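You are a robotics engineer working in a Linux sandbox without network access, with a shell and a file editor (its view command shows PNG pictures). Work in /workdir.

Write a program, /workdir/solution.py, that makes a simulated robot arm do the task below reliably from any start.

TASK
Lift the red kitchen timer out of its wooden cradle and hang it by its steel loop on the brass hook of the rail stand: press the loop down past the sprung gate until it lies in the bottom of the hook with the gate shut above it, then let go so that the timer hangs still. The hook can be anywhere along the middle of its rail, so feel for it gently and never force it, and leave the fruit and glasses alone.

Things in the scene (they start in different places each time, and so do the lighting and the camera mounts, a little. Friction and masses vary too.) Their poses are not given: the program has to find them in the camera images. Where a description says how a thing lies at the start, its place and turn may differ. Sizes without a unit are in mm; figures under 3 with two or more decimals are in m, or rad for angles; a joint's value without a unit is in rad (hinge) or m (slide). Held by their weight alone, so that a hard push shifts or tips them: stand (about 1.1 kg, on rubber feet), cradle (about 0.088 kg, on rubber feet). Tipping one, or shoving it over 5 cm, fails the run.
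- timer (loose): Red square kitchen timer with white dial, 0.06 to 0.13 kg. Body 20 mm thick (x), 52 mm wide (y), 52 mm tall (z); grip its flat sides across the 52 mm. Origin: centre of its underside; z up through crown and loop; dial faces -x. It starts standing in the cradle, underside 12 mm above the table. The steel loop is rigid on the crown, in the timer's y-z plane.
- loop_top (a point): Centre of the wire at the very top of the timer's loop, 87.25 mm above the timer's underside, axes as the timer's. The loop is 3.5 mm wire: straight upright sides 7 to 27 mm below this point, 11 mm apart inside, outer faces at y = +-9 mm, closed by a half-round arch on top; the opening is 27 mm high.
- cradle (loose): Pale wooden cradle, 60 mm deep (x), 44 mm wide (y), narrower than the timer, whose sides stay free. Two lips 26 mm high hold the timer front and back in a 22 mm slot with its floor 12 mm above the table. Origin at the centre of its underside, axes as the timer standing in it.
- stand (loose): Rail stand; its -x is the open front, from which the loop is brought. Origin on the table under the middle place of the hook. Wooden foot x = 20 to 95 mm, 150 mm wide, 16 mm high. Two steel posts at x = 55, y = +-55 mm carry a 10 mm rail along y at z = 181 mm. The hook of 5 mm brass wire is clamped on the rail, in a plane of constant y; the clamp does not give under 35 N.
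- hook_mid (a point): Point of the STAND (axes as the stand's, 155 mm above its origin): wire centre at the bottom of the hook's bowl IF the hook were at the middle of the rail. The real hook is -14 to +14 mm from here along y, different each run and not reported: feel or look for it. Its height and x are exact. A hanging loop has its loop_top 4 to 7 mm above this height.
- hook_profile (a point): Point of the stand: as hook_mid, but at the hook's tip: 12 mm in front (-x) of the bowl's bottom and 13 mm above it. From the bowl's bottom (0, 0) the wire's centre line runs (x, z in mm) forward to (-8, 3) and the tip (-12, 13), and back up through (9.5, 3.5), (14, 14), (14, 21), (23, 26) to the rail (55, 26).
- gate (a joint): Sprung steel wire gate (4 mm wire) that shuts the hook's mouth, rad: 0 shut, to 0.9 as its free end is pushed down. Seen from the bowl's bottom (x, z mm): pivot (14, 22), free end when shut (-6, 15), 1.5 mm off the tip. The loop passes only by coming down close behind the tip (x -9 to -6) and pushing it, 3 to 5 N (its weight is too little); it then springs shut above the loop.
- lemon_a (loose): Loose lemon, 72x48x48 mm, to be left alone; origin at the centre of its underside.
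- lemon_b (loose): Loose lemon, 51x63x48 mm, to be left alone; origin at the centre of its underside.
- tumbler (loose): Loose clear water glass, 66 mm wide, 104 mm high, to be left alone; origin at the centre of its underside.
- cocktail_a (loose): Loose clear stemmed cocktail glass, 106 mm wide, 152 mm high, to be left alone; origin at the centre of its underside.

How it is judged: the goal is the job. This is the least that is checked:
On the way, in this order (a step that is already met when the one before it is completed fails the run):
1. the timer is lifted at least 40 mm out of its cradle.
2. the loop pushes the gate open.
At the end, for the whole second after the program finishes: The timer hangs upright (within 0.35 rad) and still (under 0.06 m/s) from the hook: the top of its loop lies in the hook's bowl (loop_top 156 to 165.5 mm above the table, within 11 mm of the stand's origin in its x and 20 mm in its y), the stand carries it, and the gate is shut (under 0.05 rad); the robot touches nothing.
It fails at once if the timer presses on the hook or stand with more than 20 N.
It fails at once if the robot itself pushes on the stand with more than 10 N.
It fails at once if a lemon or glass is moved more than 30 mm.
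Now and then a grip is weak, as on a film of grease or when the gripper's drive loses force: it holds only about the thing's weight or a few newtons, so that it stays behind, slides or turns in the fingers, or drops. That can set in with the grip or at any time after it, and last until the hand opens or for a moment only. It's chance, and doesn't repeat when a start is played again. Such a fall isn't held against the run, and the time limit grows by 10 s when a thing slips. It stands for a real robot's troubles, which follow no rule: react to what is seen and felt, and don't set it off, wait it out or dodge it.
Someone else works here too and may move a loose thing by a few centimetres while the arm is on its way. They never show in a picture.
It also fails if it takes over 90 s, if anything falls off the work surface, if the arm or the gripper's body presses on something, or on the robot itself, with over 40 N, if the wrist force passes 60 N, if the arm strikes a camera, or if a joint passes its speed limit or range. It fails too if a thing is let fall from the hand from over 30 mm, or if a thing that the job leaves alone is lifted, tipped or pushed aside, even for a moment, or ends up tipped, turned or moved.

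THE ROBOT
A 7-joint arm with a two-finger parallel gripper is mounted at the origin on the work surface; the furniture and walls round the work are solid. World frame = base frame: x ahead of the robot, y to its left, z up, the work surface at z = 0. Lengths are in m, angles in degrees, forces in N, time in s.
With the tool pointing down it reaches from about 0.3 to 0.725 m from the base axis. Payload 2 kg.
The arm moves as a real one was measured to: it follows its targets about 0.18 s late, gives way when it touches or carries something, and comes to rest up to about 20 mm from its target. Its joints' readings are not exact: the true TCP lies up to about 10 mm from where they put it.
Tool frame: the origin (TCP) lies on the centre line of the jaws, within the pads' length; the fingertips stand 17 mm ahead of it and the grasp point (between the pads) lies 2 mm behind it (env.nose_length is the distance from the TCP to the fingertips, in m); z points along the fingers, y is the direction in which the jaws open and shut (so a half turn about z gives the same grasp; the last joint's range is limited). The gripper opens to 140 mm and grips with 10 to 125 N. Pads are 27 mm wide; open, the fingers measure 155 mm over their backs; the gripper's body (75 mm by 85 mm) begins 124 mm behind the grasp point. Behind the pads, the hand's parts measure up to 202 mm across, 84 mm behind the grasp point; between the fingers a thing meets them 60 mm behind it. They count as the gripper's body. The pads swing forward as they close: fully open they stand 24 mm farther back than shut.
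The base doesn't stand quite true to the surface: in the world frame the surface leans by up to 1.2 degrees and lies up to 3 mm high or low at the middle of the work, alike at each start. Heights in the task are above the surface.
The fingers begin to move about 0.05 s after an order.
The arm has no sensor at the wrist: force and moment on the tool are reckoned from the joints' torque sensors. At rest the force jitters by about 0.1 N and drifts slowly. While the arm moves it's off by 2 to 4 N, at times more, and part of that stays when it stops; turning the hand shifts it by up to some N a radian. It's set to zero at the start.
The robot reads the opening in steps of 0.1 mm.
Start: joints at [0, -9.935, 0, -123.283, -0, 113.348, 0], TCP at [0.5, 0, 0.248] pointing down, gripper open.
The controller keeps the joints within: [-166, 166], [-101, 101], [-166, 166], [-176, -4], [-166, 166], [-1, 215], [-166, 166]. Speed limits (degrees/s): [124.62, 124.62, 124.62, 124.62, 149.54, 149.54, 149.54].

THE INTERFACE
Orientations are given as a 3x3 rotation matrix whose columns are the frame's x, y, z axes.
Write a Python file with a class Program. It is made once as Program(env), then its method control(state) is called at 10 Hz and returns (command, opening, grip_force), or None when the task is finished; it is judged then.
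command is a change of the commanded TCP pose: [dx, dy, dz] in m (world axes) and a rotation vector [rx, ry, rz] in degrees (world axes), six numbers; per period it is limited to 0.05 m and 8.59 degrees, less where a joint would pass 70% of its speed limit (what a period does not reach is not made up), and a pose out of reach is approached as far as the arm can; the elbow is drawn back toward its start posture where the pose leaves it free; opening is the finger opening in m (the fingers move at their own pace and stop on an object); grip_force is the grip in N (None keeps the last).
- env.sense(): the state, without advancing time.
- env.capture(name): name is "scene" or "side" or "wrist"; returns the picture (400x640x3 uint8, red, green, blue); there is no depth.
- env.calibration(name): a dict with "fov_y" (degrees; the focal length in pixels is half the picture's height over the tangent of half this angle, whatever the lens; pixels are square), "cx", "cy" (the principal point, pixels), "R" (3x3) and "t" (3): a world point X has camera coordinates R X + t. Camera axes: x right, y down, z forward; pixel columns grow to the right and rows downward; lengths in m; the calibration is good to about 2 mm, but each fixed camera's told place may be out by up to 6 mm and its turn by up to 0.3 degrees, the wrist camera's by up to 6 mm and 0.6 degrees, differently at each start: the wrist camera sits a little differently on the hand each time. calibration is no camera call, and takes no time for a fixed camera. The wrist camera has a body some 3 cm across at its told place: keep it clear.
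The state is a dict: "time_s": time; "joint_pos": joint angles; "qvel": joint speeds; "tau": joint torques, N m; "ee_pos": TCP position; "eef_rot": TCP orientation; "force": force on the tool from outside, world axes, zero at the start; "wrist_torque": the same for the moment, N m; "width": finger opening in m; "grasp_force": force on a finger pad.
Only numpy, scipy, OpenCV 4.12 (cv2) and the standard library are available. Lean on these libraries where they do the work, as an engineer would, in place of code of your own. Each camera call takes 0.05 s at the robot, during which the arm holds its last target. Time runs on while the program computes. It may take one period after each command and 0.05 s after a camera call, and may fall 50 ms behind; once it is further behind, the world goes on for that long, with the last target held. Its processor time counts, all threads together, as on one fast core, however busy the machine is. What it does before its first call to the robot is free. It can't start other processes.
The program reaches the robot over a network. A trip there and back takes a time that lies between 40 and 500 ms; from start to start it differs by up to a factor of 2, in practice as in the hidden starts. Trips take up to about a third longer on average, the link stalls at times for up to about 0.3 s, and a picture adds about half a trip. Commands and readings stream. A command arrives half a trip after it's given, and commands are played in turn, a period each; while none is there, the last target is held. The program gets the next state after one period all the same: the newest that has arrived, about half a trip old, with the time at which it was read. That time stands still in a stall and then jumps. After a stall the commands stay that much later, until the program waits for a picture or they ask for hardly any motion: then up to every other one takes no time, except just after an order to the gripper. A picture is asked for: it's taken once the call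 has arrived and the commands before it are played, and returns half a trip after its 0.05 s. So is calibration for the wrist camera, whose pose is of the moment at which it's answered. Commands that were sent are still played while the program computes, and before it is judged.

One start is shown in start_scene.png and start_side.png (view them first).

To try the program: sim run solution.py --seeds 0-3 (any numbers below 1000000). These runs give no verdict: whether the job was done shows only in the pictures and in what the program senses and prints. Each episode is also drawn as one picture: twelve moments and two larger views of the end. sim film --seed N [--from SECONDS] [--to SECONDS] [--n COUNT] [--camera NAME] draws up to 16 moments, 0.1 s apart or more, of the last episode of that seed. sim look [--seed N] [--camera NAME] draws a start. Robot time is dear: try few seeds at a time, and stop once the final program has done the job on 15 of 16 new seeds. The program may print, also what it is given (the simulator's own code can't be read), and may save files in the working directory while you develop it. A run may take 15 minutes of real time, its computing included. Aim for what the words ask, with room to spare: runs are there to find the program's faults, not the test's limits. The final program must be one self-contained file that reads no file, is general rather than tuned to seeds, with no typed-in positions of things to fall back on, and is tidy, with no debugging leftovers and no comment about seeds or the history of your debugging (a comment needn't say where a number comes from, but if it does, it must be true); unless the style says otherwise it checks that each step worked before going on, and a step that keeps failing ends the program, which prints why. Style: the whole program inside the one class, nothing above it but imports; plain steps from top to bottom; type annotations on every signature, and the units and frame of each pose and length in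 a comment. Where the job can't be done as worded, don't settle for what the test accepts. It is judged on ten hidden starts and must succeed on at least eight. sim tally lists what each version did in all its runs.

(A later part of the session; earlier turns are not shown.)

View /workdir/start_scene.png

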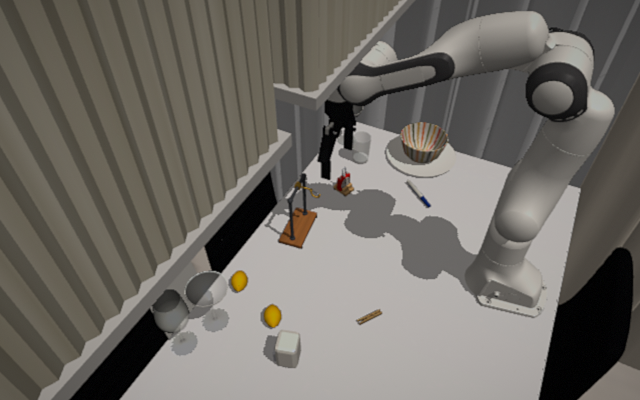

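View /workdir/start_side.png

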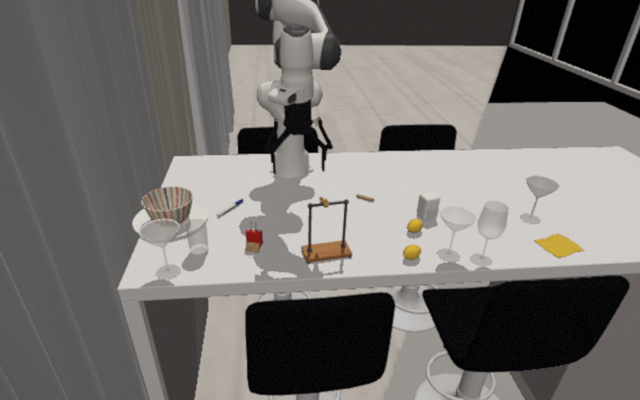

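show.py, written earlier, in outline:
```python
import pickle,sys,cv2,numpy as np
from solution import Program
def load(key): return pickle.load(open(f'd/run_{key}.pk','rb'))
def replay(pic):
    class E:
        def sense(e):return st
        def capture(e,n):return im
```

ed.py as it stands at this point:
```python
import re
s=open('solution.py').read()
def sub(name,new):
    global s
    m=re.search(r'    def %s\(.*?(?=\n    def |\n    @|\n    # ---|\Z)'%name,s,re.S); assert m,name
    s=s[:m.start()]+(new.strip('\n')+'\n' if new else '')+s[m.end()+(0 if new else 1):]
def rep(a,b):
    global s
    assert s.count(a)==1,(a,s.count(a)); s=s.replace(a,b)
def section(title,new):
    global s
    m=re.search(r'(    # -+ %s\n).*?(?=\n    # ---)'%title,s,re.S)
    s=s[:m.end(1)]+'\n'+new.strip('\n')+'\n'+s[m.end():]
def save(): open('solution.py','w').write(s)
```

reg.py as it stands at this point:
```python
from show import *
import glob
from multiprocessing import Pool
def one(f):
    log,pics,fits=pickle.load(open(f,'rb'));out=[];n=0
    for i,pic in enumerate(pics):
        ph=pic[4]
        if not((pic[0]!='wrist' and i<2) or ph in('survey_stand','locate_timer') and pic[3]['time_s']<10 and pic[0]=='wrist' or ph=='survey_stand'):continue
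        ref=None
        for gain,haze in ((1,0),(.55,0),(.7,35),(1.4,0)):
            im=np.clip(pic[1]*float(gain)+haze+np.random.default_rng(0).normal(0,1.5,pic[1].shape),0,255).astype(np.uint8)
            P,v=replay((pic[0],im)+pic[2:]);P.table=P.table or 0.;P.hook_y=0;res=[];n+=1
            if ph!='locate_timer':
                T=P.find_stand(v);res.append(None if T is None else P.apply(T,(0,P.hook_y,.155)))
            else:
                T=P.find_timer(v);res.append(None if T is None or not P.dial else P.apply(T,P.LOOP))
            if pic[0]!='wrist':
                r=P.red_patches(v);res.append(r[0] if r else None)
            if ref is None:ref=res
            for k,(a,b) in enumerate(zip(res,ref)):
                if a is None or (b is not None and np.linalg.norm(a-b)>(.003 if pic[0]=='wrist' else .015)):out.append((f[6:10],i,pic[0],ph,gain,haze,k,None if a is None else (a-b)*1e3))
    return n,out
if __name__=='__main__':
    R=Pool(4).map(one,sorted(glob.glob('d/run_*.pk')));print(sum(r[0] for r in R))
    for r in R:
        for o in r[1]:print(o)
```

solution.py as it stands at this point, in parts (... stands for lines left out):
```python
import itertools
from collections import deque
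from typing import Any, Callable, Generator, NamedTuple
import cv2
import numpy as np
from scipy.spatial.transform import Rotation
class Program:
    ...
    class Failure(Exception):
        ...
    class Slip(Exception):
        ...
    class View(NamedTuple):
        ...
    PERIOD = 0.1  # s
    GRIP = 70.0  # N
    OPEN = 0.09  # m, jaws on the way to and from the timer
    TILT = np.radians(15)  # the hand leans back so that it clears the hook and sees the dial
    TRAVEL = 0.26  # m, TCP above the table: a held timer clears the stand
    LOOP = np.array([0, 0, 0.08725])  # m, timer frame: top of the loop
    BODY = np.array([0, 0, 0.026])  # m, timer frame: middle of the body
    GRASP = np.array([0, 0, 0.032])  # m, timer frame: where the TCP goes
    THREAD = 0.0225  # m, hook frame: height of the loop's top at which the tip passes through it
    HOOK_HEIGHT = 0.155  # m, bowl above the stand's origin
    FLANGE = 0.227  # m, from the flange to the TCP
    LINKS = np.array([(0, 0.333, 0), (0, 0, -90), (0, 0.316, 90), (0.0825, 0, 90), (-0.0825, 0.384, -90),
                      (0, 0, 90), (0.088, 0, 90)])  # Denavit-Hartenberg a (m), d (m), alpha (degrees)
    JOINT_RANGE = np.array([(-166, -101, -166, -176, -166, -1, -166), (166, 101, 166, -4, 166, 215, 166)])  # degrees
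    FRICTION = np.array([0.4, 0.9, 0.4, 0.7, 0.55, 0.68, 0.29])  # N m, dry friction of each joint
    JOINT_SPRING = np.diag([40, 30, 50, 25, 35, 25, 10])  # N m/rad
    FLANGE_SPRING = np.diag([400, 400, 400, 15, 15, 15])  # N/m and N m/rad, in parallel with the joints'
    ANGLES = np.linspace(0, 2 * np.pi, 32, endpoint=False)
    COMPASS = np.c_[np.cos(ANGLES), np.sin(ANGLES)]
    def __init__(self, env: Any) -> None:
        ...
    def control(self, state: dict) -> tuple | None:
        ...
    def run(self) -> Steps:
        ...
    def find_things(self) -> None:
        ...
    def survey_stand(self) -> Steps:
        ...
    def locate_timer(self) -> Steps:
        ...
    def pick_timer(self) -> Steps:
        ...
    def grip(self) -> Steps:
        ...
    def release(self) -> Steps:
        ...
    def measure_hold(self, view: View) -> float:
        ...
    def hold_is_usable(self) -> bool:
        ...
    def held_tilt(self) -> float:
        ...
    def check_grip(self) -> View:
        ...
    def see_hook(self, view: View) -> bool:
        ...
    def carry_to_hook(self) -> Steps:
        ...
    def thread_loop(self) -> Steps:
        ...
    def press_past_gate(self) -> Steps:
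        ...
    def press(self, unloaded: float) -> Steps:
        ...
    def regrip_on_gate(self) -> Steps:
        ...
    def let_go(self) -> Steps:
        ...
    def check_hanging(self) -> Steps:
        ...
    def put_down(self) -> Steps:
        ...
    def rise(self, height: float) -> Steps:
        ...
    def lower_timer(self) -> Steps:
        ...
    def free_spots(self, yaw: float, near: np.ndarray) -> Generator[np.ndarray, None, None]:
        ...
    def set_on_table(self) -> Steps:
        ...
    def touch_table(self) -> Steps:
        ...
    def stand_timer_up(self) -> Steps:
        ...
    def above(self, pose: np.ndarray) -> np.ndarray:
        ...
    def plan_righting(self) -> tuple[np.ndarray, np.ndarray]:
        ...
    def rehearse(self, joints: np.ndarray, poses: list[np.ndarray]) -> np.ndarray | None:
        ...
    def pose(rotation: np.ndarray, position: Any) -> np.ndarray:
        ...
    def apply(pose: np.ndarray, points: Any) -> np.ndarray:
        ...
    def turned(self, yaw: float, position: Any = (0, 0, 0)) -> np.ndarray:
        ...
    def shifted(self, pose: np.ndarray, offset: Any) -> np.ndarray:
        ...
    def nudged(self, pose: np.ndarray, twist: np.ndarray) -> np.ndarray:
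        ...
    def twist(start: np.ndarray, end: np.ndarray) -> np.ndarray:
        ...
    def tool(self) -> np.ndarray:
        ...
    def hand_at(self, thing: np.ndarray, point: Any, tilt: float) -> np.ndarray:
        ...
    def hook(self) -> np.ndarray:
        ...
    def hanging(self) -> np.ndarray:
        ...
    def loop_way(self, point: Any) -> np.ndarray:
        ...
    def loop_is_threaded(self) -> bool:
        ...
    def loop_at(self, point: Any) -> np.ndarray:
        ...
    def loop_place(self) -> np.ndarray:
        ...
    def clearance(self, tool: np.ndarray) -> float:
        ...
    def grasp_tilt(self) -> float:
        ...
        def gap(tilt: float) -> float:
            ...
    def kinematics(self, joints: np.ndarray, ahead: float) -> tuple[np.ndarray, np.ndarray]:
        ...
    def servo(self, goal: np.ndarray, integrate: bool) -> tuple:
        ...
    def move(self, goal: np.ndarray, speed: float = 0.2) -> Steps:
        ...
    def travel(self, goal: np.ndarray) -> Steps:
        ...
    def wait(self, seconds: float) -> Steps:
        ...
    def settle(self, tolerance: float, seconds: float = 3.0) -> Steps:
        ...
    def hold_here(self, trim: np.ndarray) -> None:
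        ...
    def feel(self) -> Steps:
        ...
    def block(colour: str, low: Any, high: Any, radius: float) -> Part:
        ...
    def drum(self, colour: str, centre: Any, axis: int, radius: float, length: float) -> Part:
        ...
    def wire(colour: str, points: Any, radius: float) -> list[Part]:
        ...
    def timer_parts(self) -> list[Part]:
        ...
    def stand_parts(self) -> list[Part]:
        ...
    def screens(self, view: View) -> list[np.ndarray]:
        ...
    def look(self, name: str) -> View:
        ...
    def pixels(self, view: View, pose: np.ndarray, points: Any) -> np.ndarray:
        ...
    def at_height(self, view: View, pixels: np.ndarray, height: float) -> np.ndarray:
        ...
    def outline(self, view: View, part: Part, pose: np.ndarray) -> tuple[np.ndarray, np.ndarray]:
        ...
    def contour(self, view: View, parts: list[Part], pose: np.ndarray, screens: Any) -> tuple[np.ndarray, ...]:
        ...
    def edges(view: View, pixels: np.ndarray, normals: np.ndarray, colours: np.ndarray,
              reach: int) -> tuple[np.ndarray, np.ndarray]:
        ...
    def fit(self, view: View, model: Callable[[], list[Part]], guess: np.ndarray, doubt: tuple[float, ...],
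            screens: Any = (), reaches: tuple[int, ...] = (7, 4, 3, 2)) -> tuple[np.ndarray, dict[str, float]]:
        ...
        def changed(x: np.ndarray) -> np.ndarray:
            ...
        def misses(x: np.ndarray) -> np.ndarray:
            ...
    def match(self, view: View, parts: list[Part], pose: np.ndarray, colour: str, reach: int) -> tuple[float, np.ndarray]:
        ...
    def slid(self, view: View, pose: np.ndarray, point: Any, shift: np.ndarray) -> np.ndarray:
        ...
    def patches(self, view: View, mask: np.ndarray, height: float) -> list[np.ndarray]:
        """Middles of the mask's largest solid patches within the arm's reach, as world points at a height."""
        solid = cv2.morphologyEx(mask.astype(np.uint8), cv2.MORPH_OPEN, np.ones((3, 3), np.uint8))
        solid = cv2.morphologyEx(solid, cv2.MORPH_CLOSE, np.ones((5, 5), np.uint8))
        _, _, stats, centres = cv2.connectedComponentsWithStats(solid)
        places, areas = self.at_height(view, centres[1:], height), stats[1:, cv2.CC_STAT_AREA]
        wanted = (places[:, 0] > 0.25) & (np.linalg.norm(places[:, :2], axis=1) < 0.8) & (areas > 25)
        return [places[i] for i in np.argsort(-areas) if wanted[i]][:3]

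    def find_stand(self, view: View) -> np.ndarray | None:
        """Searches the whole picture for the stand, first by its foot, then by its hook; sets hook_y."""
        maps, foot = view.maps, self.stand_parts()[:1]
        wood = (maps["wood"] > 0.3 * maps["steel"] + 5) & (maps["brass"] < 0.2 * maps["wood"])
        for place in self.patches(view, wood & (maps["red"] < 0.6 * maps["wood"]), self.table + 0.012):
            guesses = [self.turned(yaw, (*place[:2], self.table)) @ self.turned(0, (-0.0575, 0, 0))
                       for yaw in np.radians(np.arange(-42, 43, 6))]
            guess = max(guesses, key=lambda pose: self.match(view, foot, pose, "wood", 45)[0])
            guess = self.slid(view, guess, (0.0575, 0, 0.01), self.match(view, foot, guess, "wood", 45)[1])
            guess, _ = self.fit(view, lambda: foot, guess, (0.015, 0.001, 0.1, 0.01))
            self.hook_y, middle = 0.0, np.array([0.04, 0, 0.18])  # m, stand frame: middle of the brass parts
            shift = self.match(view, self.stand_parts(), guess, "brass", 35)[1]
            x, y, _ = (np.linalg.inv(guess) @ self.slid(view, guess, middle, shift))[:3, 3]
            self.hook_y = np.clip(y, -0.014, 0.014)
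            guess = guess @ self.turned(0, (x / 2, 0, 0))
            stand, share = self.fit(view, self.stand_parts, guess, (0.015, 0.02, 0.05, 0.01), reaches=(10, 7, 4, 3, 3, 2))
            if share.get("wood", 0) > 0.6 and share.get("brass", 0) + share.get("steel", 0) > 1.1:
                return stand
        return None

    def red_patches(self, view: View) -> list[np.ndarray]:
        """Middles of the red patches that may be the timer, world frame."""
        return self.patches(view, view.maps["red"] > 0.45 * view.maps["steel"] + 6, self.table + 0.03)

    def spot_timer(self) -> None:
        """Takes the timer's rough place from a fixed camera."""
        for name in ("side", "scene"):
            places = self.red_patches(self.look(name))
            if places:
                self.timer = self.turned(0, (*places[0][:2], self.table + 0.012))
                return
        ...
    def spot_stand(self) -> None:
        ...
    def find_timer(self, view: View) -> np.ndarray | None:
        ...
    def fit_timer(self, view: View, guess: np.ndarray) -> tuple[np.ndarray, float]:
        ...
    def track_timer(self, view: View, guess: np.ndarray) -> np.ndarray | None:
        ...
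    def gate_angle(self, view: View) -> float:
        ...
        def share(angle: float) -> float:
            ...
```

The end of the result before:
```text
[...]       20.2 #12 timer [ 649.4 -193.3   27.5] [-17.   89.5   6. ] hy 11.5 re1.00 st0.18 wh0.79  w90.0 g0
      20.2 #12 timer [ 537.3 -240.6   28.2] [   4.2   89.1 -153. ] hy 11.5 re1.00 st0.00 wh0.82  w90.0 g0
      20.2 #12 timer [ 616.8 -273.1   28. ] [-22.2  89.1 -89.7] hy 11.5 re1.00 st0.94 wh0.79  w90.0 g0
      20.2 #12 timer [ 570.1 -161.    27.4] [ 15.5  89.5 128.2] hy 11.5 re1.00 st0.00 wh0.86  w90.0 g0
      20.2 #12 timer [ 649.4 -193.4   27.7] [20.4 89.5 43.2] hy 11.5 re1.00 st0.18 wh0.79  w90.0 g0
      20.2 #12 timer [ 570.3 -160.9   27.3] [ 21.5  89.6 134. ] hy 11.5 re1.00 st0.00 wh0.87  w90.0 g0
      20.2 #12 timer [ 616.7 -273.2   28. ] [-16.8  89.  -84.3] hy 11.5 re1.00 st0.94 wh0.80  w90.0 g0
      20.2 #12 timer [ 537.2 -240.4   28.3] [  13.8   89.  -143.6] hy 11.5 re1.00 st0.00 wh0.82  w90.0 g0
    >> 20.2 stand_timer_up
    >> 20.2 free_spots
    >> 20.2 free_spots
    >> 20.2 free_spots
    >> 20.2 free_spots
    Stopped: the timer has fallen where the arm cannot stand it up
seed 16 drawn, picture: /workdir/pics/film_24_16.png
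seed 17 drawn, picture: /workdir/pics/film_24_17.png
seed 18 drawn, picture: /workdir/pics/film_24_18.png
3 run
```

```bash
cd /workdir; python3 - <<'E'
from show import *
O=[]
for key,i in (('1279',0),('1279',1),('5995',0),('5995',1),('7560',2),('6640',2),('7194',0),('7560',6),('6781',0)):
    log,pics,fits=load(key);P,v=replay(pics[i]);m=v.maps;im=pics[i][1]
    y,x=np.unravel_index(cv2.blur(m['red'],(7,7)).argmax(),(400,640));print(key,i,'black',np.percentile(im,1),'red at',x,y,im[y,x],m['red'][y,x],m['steel'][y,x],P.red_patches(v))
    O.append(im[...,::-1])
cv2.imwrite('d/m.png',np.vstack([np.hstack(O[i:i+3]) for i in (0,3,6)]))
E
grep -A12 'survey' d/out_16-18.txt | head -14
```

View /workdir/d/m.png

```text
1279 0 black 7.0 red at 308 224 [146 115 112] 27.855362 124.1214 []
1279 1 black 3.0 red at 333 216 [165  53  49] 104.87077 87.64081 [array([0.5, 0. , 0. ])]
5995 0 black 4.0 red at 323 208 [138  81  77] 52.69763 98.3255 [array([0.4, 0.1, 0. ])]
5995 1 black 15.0 red at 334 236 [171  50  48] 115.95752 88.56683 [array([0.5, 0.1, 0. ])]
7560 2 black 12.0 red at 412 316 [138  46  45] 92.421616 76.67709 [array([0.7, 0.2, 0. ])]
6640 2 black 11.0 red at 591 191 [148  31  29] 116.2032 69.61927 [array([0.5, 0.1, 0. ]), array([ 0.5, -0.5,  0. ]), array([ 0.4, -0.4,  0. ])]
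7194 0 black 9.0 red at 265 218 [129  78  78] 49.77382 94.87494 [array([ 0.4, -0.1,  0. ])]
7560 6 black 12.0 red at 420 307 [146  48  44] 95.567444 79.722 [array([0.7, 0.2, 0. ])]
6781 0 black 0.0 red at 281 243 [125  27  23] 92.13616 57.78206 [array([ 0.6, -0.1,  0. ])]
    >> 0.8 survey_stand
      2.3 #2 stand [535.4 -25.2 173.9] [-1.5  6.6 14.3] hy -0.2 br0.36 st0.25 wo0.98  w140.0 g0
      2.6 #3 stand [493.3 -34.6 145.2] [-0.   0.2 15.4] hy 5.6 br0.81 st0.97 wo1.00  w140.0 g0
      3.6 #4 stand [534.9 -26.4 173.5] [-1.8  6.7 14.3] hy -0.7 br0.32 st0.26 wo0.98  w140.0 g0
      4.0 #5 stand [493.  -34.5 144.9] [-0.1  0.2 15.1] hy 5.4 br0.73 st0.97 wo1.00  w140.0 g0
      5.0 #6 stand [513.8 -31.3 170.2] [ 0.2  0.2 15. ] hy 5.3 br0.86 st0.70 wo1.00  w140.0 g0
      6.0 #7 stand [513.8 -31.9 170.2] [ 0.2  0.2 15.2] hy 5.5 br0.91 st0.67 wo1.00  w140.0 g0
    >> 6.0 locate_timer
      9.2 #8 timer [644.2 141.9 112.3] [ -0.3   0.  -23.2] hy 5.5 re0.78 st0.88 wh0.76  w90.0 g0
    >> 9.2 pick_timer
      11.6 #9 timer [641.2 141.8 113.1] [  0.3   0.1 -22.9] hy 5.5 re0.84 st0.85 wh0.76  w90.0 g0
      14.7 #10 timer [640.  141.1 113. ] [  0.3   0.6 -22.8] hy 5.5 re0.80 st0.93 wh0.75  w90.0 g0
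    >> 14.7 grip
--
```

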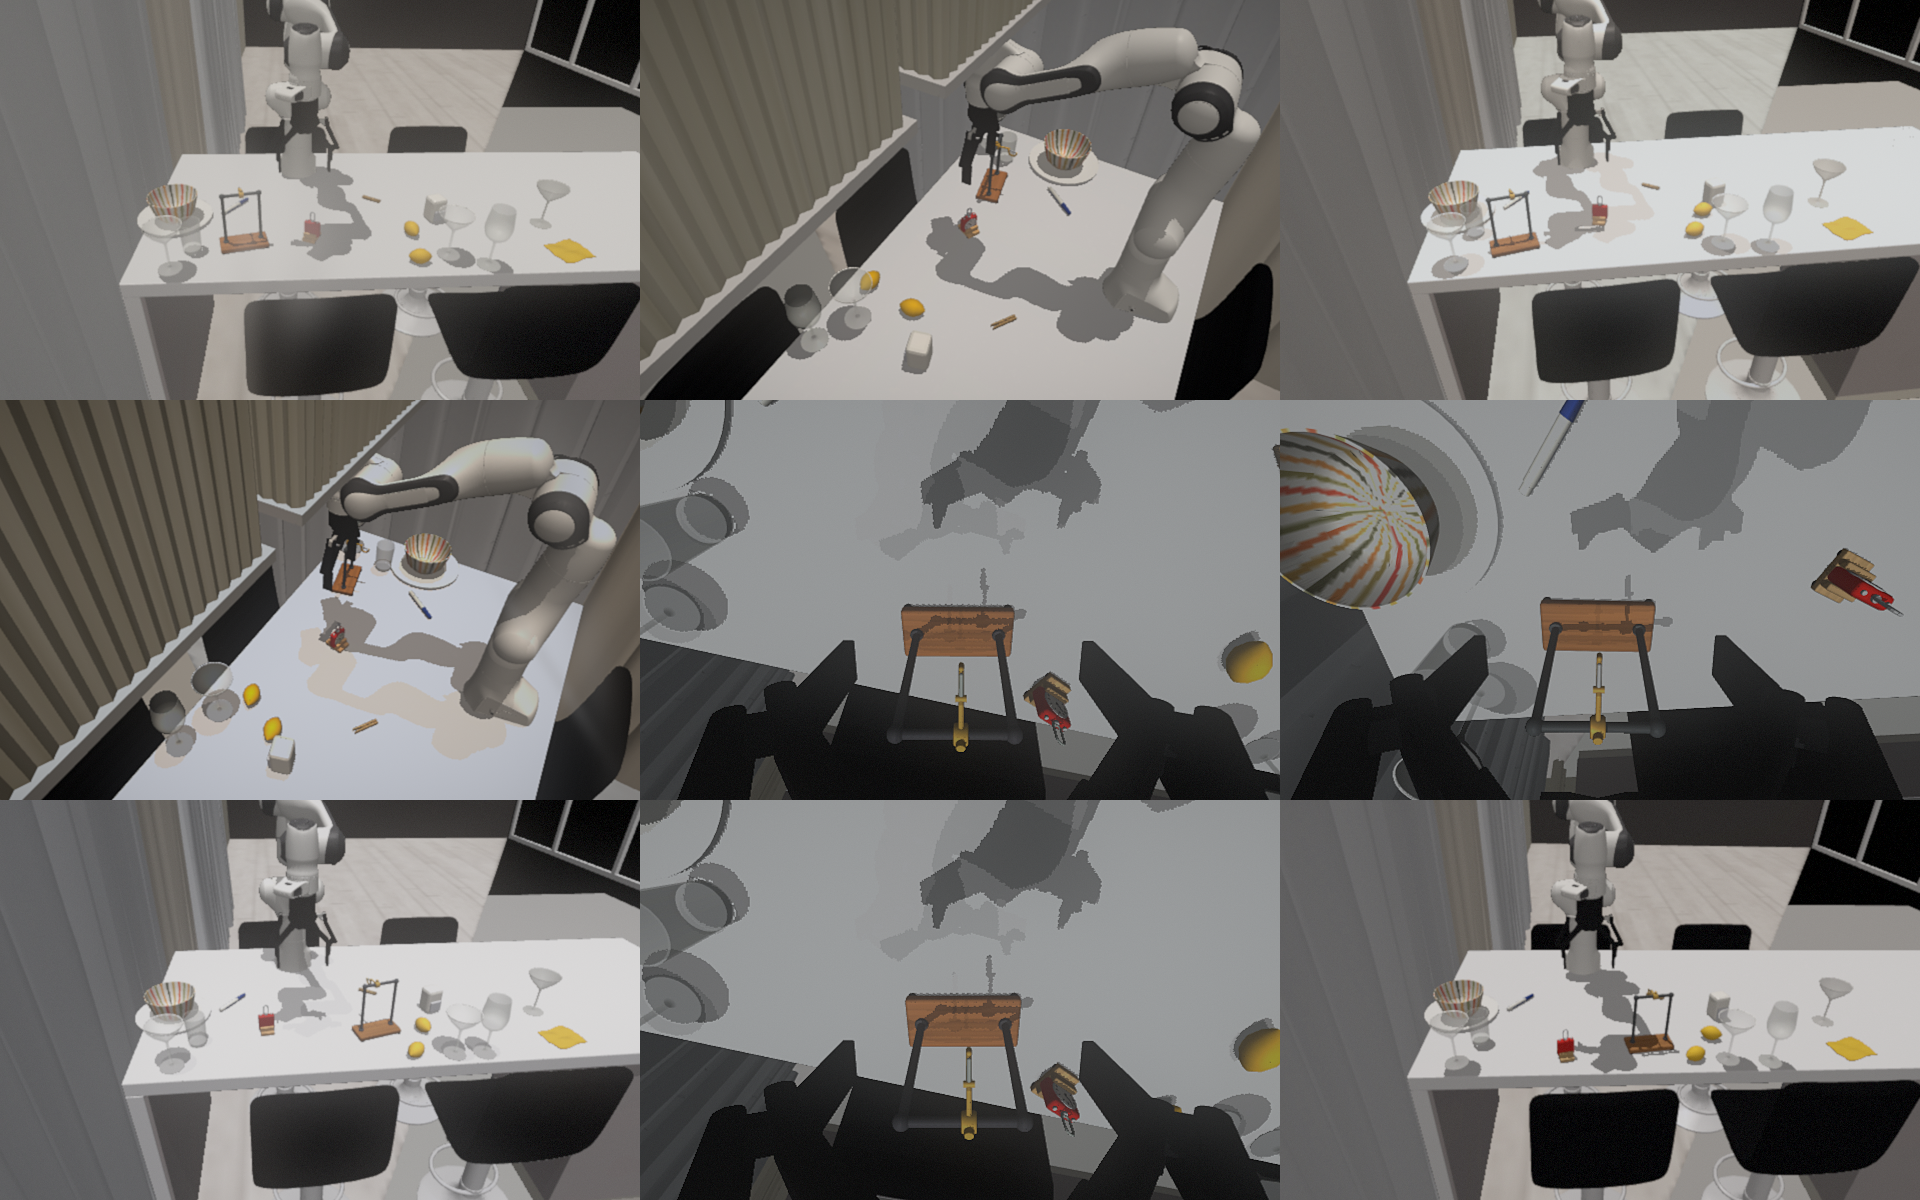

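```bash
cd /workdir; python3 - <<'E'
from ed import *
sub('find_stand','''
    def find_stand(self, view: View) -> np.ndarray | None:
        """Searches the whole picture for the stand by its wooden foot; sets hook_y."""
        maps, foot = view.maps, self.stand_parts()[:1]
        wood = (maps["wood"] > 0.2 * maps["steel"] + 5) & (maps["brass"] < 0.2 * maps["wood"])
        for place in self.patches(view, wood & (maps["red"] < 0.6 * maps["wood"]), self.table + 0.012):
            guesses = [self.turned(yaw, (*place[:2], self.table)) @ self.turned(0, (-0.0575, 0, 0))
                       for yaw in np.radians(np.arange(-42, 43, 6))]
            guess = max(guesses, key=lambda pose: self.match(view, foot, pose, "wood", 45)[0])
            fits = [self.fit_stand(view, self.shifted(guess, (0, 0, up))) for up in (-0.012, 0, 0.012, 0.024)]
            score, stand, hook_y = max(fits, key=lambda fit: fit[0])
            if score > 1.8:
                self.hook_y = hook_y
                return stand
        return None

    def fit_stand(self, view: View, guess: np.ndarray) -> tuple[float, np.ndarray, float]:
        """Score (3 at best), pose and hook_y of the stand, from a guess at the table's height."""
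        self.hook_y, foot = 0.0, self.stand_parts()[:1]
        guess = self.slid(view, guess, (0.0575, 0, 0.01), self.match(view, foot, guess, "wood", 45)[1])
        guess, _ = self.fit(view, lambda: foot, guess, (0.001, 0.001, 0.1, 0.01), reaches=(5, 3))
        shift = self.match(view, self.stand_parts(), guess, "brass", 30)[1]
        self.hook_y = np.clip((np.linalg.inv(guess) @ self.slid(view, guess, (0.04, 0, 0.18), shift))[1, 3], -0.014, 0.014)
        stand, share = self.fit(view, self.stand_parts, guess, (0.015, 0.01, 0.05, 0.01), reaches=(7, 4, 3, 3, 2))
        return sum(share.values()) * (stand[2, 2] > np.cos(0.05)), stand, self.hook_y
''')
sub('red_patches','''
    def red_patches(self, view: View) -> list[np.ndarray]:
        """Middles of the red patches that may be the timer, world frame."""
        red = view.maps["red"]
        return self.patches(view, (red > 12) & (red > 0.7 * view.maps["wood"]), self.table + 0.03)
''')
rep("(areas > 25)","(areas > 15)")
save()
E
OMP_NUM_THREADS=1 python3 reg.py; for k in 7560; do python3 show.py $k "range(14,29)" full; done
```

View /workdir/d/m.png

```text
364
('1279', 1, 'scene', '', 1.4, 0, 0, None)
Traceback (most recent call last):
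  File "/workdir/show.py", line 20, in <module>
    P,v=replay(pics[i]);z=1 if full else 2.4;a=np.array([0,0] if full else [200,160]);sz=(640,400) if full else (600,576)
               ~~~~^^^
TypeError: list indices must be integers or slices, not range
```

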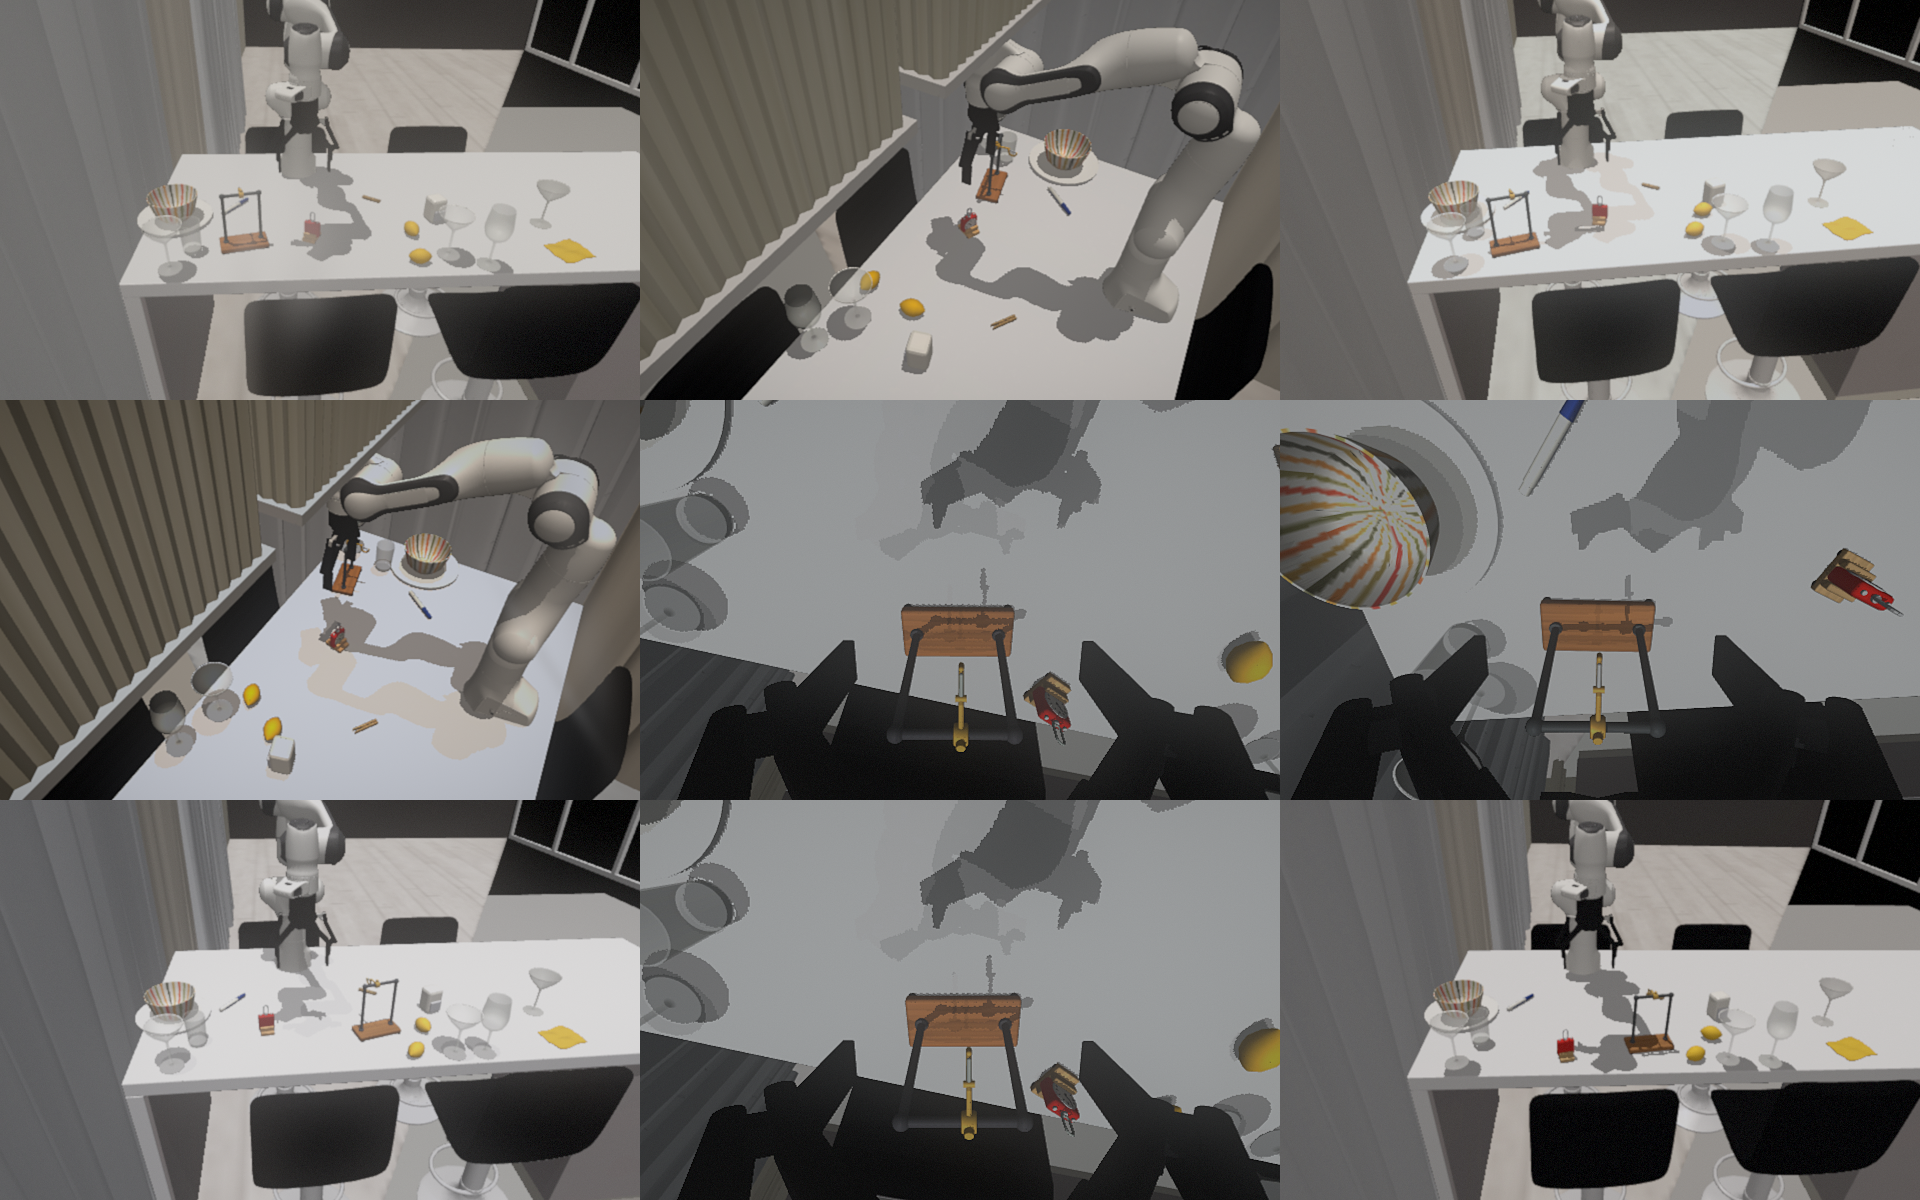

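```bash
cd /workdir; python3 show.py 7560 "*range(15,27)" full; cp d/m.png d/m1.png; python3 show.py 5839 "-1" full; grep 'timer' d/out_16-18.txt | grep '#' | awk '$1>20 && $1<72' | head -70 | cut -c1-120;  grep '#' d/out_16-18.txt | awk '$1==20.4'
```

View /workdir/d/m1.png

```text
      20.7 #14 timer [  5.  -19.7 -53. ] [-179.7  -15.9    0.1] hy 5.5 re0.00 st0.01 wh0.00 [ 24.7  35.8 162.6] w60.0 g0
      20.7 #14 timer [  5.2 -19.7 -53.1] [-179.7  -15.9    0.1] hy 5.5 re0.00 st0.01 wh0.00 [ 24.7  35.8 162.6] w60.0 g0
      20.7 #14 timer [-14.8 -17.3 -56.1] [-179.6    4.1    0.1] hy 5.5 re0.00 st0.00 wh0.00 [ 24.7  35.8 162.6] w60.0 g0
      20.7 #14 timer [-14.8 -17.3 -56.1] [-179.6    4.1    0.1] hy 5.5 re0.00 st0.00 wh0.00 [ 24.7  35.8 162.6] w60.0 g0
      20.7 #14 timer [ 19.7  -4.6 -46.3] [-179.6  -35.9    0.2] hy 5.5 re0.01 st0.01 wh0.00 [ 24.7  35.8 162.6] w60.0 g0
      20.7 #14 timer [ 19.5  -4.8 -45.9] [-179.4  -35.8    0.3] hy 5.5 re0.00 st0.02 wh0.00 [ 24.7  35.8 162.6] w60.0 g0
      20.7 #14 timer [-32.4 -17.3 -57. ] [178.9  18.2  -1.9] hy 5.5 re0.00 st0.44 wh0.00 [ 24.7  35.8 162.6] w60.0 g0
      20.7 #14 timer [-34.1 -16.9 -62.3] [178.8  17.9  -2. ] hy 5.5 re0.00 st0.44 wh0.00 [ 24.7  35.8 162.6] w60.0 g0
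      20.7 #14 timer [ 24.  -23.1 -40.2] [177.3 -56.7  -1.9] hy 5.5 re0.04 st0.01 wh0.05 [ 24.7  35.8 162.6] w60.0 g0
      20.7 #14 timer [ 24.6 -29.  -44.7] [173.3 -57.7  -3.1] hy 5.5 re0.04 st0.08 wh0.05 [ 24.7  35.8 162.6] w60.0 g0
      20.7 #14 timer [-56.7 -19.  -41.2] [179.8  47.1   0.2] hy 5.5 re0.00 st0.04 wh0.00 [ 24.7  35.8 162.6] w60.0 g0
      20.7 #14 timer [-56.8 -19.1 -41.1] [179.2  47.1   0.3] hy 5.5 re0.00 st0.04 wh0.00 [ 24.7  35.8 162.6] w60.0 g0
      20.7 #14 timer [ 32.1 -21.9 -18. ] [177.2 -79.9   0.3] hy 5.5 re0.04 st0.01 wh0.05 [ 24.7  35.8 162.6] w60.0 g0
      20.7 #14 timer [ 33.1 -26.9 -17.4] [171.4 -79.2   2.9] hy 5.5 re0.04 st0.02 wh0.06 [ 24.7  35.8 162.6] w60.0 g0
      20.7 #14 timer [-23.   -7.7 -12.6] [-179.    68.6    1.1] hy 5.5 re0.01 st0.03 wh0.00 [ 24.7  35.8 162.6] w60.0 g0
      20.7 #14 timer [-20.8  -9.1 -11.4] [-177.8   69.4    1.8] hy 5.5 re0.02 st0.10 wh0.00 [ 24.7  35.8 162.6] w60.0 g0
      20.7 #14 timer [ 33.6 -18.5  12.2] [ 38.3 -84.3 144.8] hy 5.5 re0.03 st0.00 wh0.05 [ 24.7  35.8 162.6] w60.0 g0
      20.7 #14 timer [ 36.7 -17.8  13.8] [106.3 -82.5  79. ] hy 5.5 re0.06 st0.01 wh0.06 [ 24.7  35.8 162.6] w60.0 g0
      25.1 #16 timer [553.5 130.1 109.4] [ 2.  -0.3 16.1] hy 5.5 re0.23 st0.00 wh0.03  w90.0 g0
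      25.1 #16 timer [553.5 130.2 109.9] [ 1.9 -0.1 16.4] hy 5.5 re0.22 st0.00 wh0.03  w90.0 g0
      25.1 #16 timer [586.8 187.1  27.4] [-44.5  86.4  16.3] hy 5.5 re1.00 st0.66 wh0.22  w90.0 g0
      25.1 #16 timer [586.8 187.2  28.1] [-51.2  84.5   9.7] hy 5.5 re1.00 st0.70 wh0.22  w90.0 g0
      25.1 #16 timer [527.6  80.9  24.1] [110.9  88.3  -8.3] hy 5.5 re1.00 st0.00 wh0.21  w90.0 g0
      25.1 #16 timer [527.6  80.9  23.6] [108.4  86.9 -10.7] hy 5.5 re1.00 st0.01 wh0.20  w90.0 g0
      25.1 #16 timer [504.  163.7  24.3] [-107.6   87.9   43.2] hy 5.5 re1.00 st0.00 wh0.20  w90.0 g0
      25.1 #16 timer [504.  163.7  24.2] [-112.3   87.6   38.5] hy 5.5 re1.00 st0.00 wh0.19  w90.0 g0
      25.1 #16 timer [609.9 103.9  27.9] [30.8 86.4  1.1] hy 5.5 re1.00 st0.11 wh0.19  w90.0 g0
      25.1 #16 timer [609.7 104.   32.7] [ 16.1  82.3 -13.5] hy 5.5 re1.00 st0.06 wh0.21  w90.0 g0
      25.1 #16 timer [590.  185.2  29.7] [-67.5  82.9  -9.8] hy 5.5 re0.87 st0.34 wh0.19  w90.0 g0
      25.1 #16 timer [586.8 187.2  28.1] [-70.6  81.   -9.8] hy 5.5 re1.00 st0.66 wh0.20  w90.0 g0
      25.1 #16 timer [609.7 103.5  27.9] [22.2 86.6 -7.9] hy 5.5 re1.00 st0.07 wh0.17  w90.0 g0
      25.1 #16 timer [609.7 104.   32.7] [ 15.8  82.3 -13.8] hy 5.5 re1.00 st0.06 wh0.21  w90.0 g0
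      25.1 #16 timer [504.4 164.2  23.1] [-160.3   88.4  -10.1] hy 5.5 re1.00 st0.00 wh0.23  w90.0 g0
      25.1 #16 timer [504.1 163.7  23.3] [-126.8   87.5   23.9] hy 5.5 re1.00 st0.00 wh0.20  w90.0 g0
      25.1 #16 timer [527.2  81.1  24.2] [105.3  87.7 -14.3] hy 5.5 re1.00 st0.00 wh0.20  w90.0 g0
      25.1 #16 timer [527.6  80.9  23.7] [104.7  86.4 -14.5] hy 5.5 re1.00 st0.02 wh0.21  w90.0 g0
      30.4 #17 timer [583.4 191.4  21.5] [-49.4  87.2  11.1] hy 5.5 re0.99 st0.75 wh0.08  w90.0 g0
      30.4 #17 timer [583.5 191.4  20.6] [-40.4  88.6  20. ] hy 5.5 re1.00 st0.72 wh0.08  w90.0 g0
      35.6 #19 timer [551.4 135.  109. ] [ -0.5  -1.7 -76.1] hy 5.5 re0.30 st0.00 wh0.00  w90.0 g0
      35.6 #19 timer [552.  136.6 108.4] [ -0.8  -2.9 -77.1] hy 5.5 re0.27 st0.00 wh0.00  w90.0 g0
      35.6 #19 timer [526.8  81.6  24. ] [ -41.5   88.9 -160.1] hy 5.5 re1.00 st0.05 wh0.09  w90.0 g0
      35.6 #19 timer [526.9  81.6  23.9] [ -55.7   88.2 -174.3] hy 5.5 re1.00 st0.05 wh0.08  w90.0 g0
      35.6 #19 timer [502.7 164.5  24.3] [ -5.8  89.3 145.2] hy 5.5 re1.00 st0.00 wh0.08  w90.0 g0
      35.6 #19 timer [502.7 164.5  24.4] [ -3.6  89.  147.3] hy 5.5 re1.00 st0.00 wh0.08  w90.0 g0
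      35.6 #19 timer [585.  188.2  26.6] [-21.2  87.8  40.1] hy 5.5 re1.00 st0.44 wh0.05  w90.0 g0
      35.6 #19 timer [584.8 188.2  27.5] [-24.1  86.8  37.2] hy 5.5 re1.00 st0.41 wh0.05  w90.0 g0
      35.6 #19 timer [609.  105.4  23.9] [102.3  88.7  73.3] hy 5.5 re1.00 st0.00 wh0.05  w90.0 g0
      35.6 #19 timer [609.  105.5  24. ] [99.8 88.1 70.9] hy 5.5 re1.00 st0.00 wh0.08  w90.0 g0
      35.6 #19 timer [585.8 187.7  26.8] [-34.8  87.9  25.5] hy 5.5 re1.00 st0.53 wh0.05  w90.0 g0
      35.6 #19 timer [584.9 188.2  27.1] [-29.5  87.3  31.7] hy 5.5 re1.00 st0.45 wh0.05  w90.0 g0
      35.6 #19 timer [526.4  81.9  24.4] [  -2.8   89.  -121.9] hy 5.5 re1.00 st0.05 wh0.09  w90.0 g0
      35.6 #19 timer [526.9  81.6  24.3] [ -38.2   88.5 -156.8] hy 5.5 re1.00 st0.05 wh0.09  w90.0 g0
      35.6 #19 timer [608.7 104.9  24.8] [71.8 88.6 42.2] hy 5.5 re1.00 st0.00 wh0.07  w90.0 g0
      35.6 #19 timer [609.  105.5  24.5] [89.3 88.1 60.3] hy 5.5 re1.00 st0.00 wh0.08  w90.0 g0
      35.6 #19 timer [502.9 164.9  23.9] [  54.7   89.5 -154.8] hy 5.5 re1.00 st0.00 wh0.08  w90.0 g0
      35.6 #19 timer [502.7 164.5  24.3] [ 14.7  89.2 165.7] hy 5.5 re1.00 st0.00 wh0.08  w90.0 g0
      35.6 #19 timer [502.7 164.5  24.3] [ -5.8  89.3 145.2] hy 5.5 re1.00 st0.00 wh0.38  w90.0 g0
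      35.6 #19 timer [526.8  81.6  24. ] [ -41.5   88.9 -160.1] hy 5.5 re1.00 st0.05 wh0.44  w90.0 g0
      35.6 #19 timer [585.  188.2  26.2] [-25.3  88.2  35.9] hy 5.5 re1.00 st0.43 wh0.19  w90.0 g0
      35.6 #19 timer [609.  105.4  23.7] [104.   89.2  75. ] hy 5.5 re1.00 st0.00 wh0.19  w90.0 g0
      35.6 #19 timer [526.4  81.9  24.4] [  -5.5   88.9 -124.6] hy 5.5 re1.00 st0.05 wh0.44  w90.0 g0
      35.6 #19 timer [502.9 164.9  23.9] [  54.    89.5 -155.5] hy 5.5 re1.00 st0.00 wh0.38  w90.0 g0
      35.6 #19 timer [608.7 104.9  24.6] [58.8 89.1 29.2] hy 5.5 re1.00 st0.00 wh0.25  w90.0 g0
      35.6 #19 timer [585.9 187.7  26.8] [-34.4  87.9  25.9] hy 5.5 re1.00 st0.56 wh0.25  w90.0 g0
      35.6 #19 timer [502.5 164.1  24.6] [-22.2  88.9 129.2] hy 5.5 re1.00 st0.00 wh0.38  w90.0 g0
      35.6 #19 timer [527.2  81.5  23.1] [-79.5  88.9 162.2] hy 5.5 re1.00 st0.05 wh0.38  w90.0 g0
      40.7 #20 timer [584.  191.1  20.5] [-68.2  88.6  -7.6] hy 5.5 re1.00 st0.73 wh0.36  w90.0 g0
      45.9 #21 timer [ 51.    0.4 -14.8] [-173.4  -58.    -6.3] hy 5.5 re0.66 st0.71 wh0.46 [ 127.   195.7 -149.7] w48.1
      45.9 #21 timer [ 51.1   0.5 -14.6] [-171.7  -58.1   -8.1] hy 5.5 re0.66 st0.72 wh0.46 [ 127.   195.7 -149.7] w48.1
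      54.0 #22 timer [ 52.9   0.  -11.1] [-170.6  -61.2   -9.5] hy 5.5 re0.61 st0.81 wh0.46 [-25.2 186.4 -25.9] w48.1 g7
      20.4 #12 timer [467.6 -69.1 108.7] [-0.7  1.  78.5] hy -10.7 re0.22 st0.16 wh0.36  w90.0 g0
      20.4 #12 timer [467.  -69.2 109.1] [-1.1  0.7 79.2] hy -10.7 re0.20 st0.13 wh0.36  w90.0 g0
      20.4 #12 timer [ 461.4 -114.8   20.9] [ 30.5  89.6 -70.4] hy -10.7 re1.00 st0.10 wh0.07  w90.0 g0
      20.4 #12 timer [ 461.6 -114.8   20.2] [115.1  89.8  14.3] hy -10.7 re1.00 st0.11 wh0.07  w90.0 g0
      20.4 #12 timer [532.4 -67.7  19.7] [-102.9   88.9 -114.8] hy -10.7 re1.00 st0.60 wh0.00  w90.0 g0
      20.4 #12 timer [532.5 -67.7  19.6] [ -89.3   88.3 -101.2] hy -10.7 re1.00 st0.62 wh0.00  w90.0 g0
      20.4 #12 timer [484.    4.7  22.6] [-2.7 88.6 76.7] hy -10.7 re1.00 st0.00 wh0.07  w90.0 g0
      20.4 #12 timer [483.8   4.8  22.9] [-0.3 88.  79.3] hy -10.7 re1.00 st0.00 wh0.07  w90.0 g0
      20.4 #12 timer [413.  -43.9  19.8] [-151.7   88.4   17.7] hy -10.7 re1.00 st0.05 wh0.08  w90.0 g0
      20.4 #12 timer [412.9 -44.2  18.9] [-149.5   87.1   20.2] hy -10.7 re1.00 st0.05 wh0.08  w90.0 g0
      20.4 #12 timer [484.8   4.5  20.3] [ 165.9   89.4 -115.4] hy -10.7 re1.00 st0.01 wh0.07  w90.0 g0
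      20.4 #12 timer [484.1   4.7  21.3] [ 29.4  89.4 108.8] hy -10.7 re1.00 st0.00 wh0.05  w90.0 g0
      20.4 #12 timer [531.7 -71.2  22.4] [-55.6  88.3 -70.5] hy -10.7 re0.77 st0.39 wh0.03  w90.0 g0
      20.4 #12 timer [532.5 -67.8  20.2] [-76.7  87.6 -88.7] hy -10.7 re1.00 st0.62 wh0.00  w90.0 g0
      20.4 #12 timer [ 460.7 -114.7   22.8] [ 28.9  87.8 -72.7] hy -10.7 re1.00 st0.11 wh0.07  w90.0 g0
      20.4 #12 timer [ 461.4 -114.8   21.4] [ 45.   88.7 -55.9] hy -10.7 re1.00 st0.10 wh0.07  w90.0 g0
      20.4 #12 timer [413.4 -42.6  19.6] [125.6  88.4 -66.3] hy -10.7 re1.00 st0.03 wh0.08  w90.0 g0
      20.4 #12 timer [413.  -44.   18.6] [175.9  87.8 -14.8] hy -10.7 re1.00 st0.05 wh0.08  w90.0 g0
      20.4 #12 timer [ 461.4 -114.8   20.9] [ 30.5  89.6 -70.4] hy -10.7 re1.00 st0.10 wh0.33  w90.0 g0
      20.4 #12 timer [484.    4.7  22.6] [-2.7 88.6 76.7] hy -10.7 re1.00 st0.00 wh0.33  w90.0 g0
      20.4 #12 timer [413.  -43.9  19.8] [-151.7   88.4   17.7] hy -10.7 re1.00 st0.05 wh0.38  w90.0 g0
      20.4 #12 timer [532.4 -67.7  19.7] [-102.9   88.9 -114.8] hy -10.7 re1.00 st0.60 wh0.00  w90.0 g0
      20.4 #12 timer [412.6 -44.8  20.6] [-117.1   87.1   53.2] hy -10.7 re1.00 st0.06 wh0.38  w90.0 g0
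      20.4 #12 timer [532.5 -67.   21.1] [-65.9  88.6 -77.1] hy -10.7 re1.00 st0.61 wh0.00  w90.0 g0
      20.4 #12 timer [ 461.9 -114.8   19.6] [-149.    89.2  110.5] hy -10.7 re1.00 st0.11 wh0.33  w90.0 g0
      20.4 #12 timer [483.5   4.8  23.8] [-9.2 87.3 70.7] hy -10.7 re1.00 st0.00 wh0.33  w90.0 g0
      20.4 #12 timer [484.9   4.5  20.1] [-157.1   88.8  -78.6] hy -10.7 re1.00 st0.00 wh0.20  w90.0 g0
      20.4 #12 timer [ 460.7 -114.7   22.8] [ 28.9  87.8 -72.7] hy -10.7 re1.00 st0.11 wh0.33  w90.0 g0
Traceback (most recent call last):
  File "/workdir/show.py", line 19, in <module>
    for i in (range(len(pics)) if sys.argv[2]=='all' else eval(sys.argv[2]+',')):
                                                          ~~~~^^^^^^^^^^^^^^^^^
  File "<string>", line 1
    *range(15,27),
    ^
SyntaxError: invalid syntax
```

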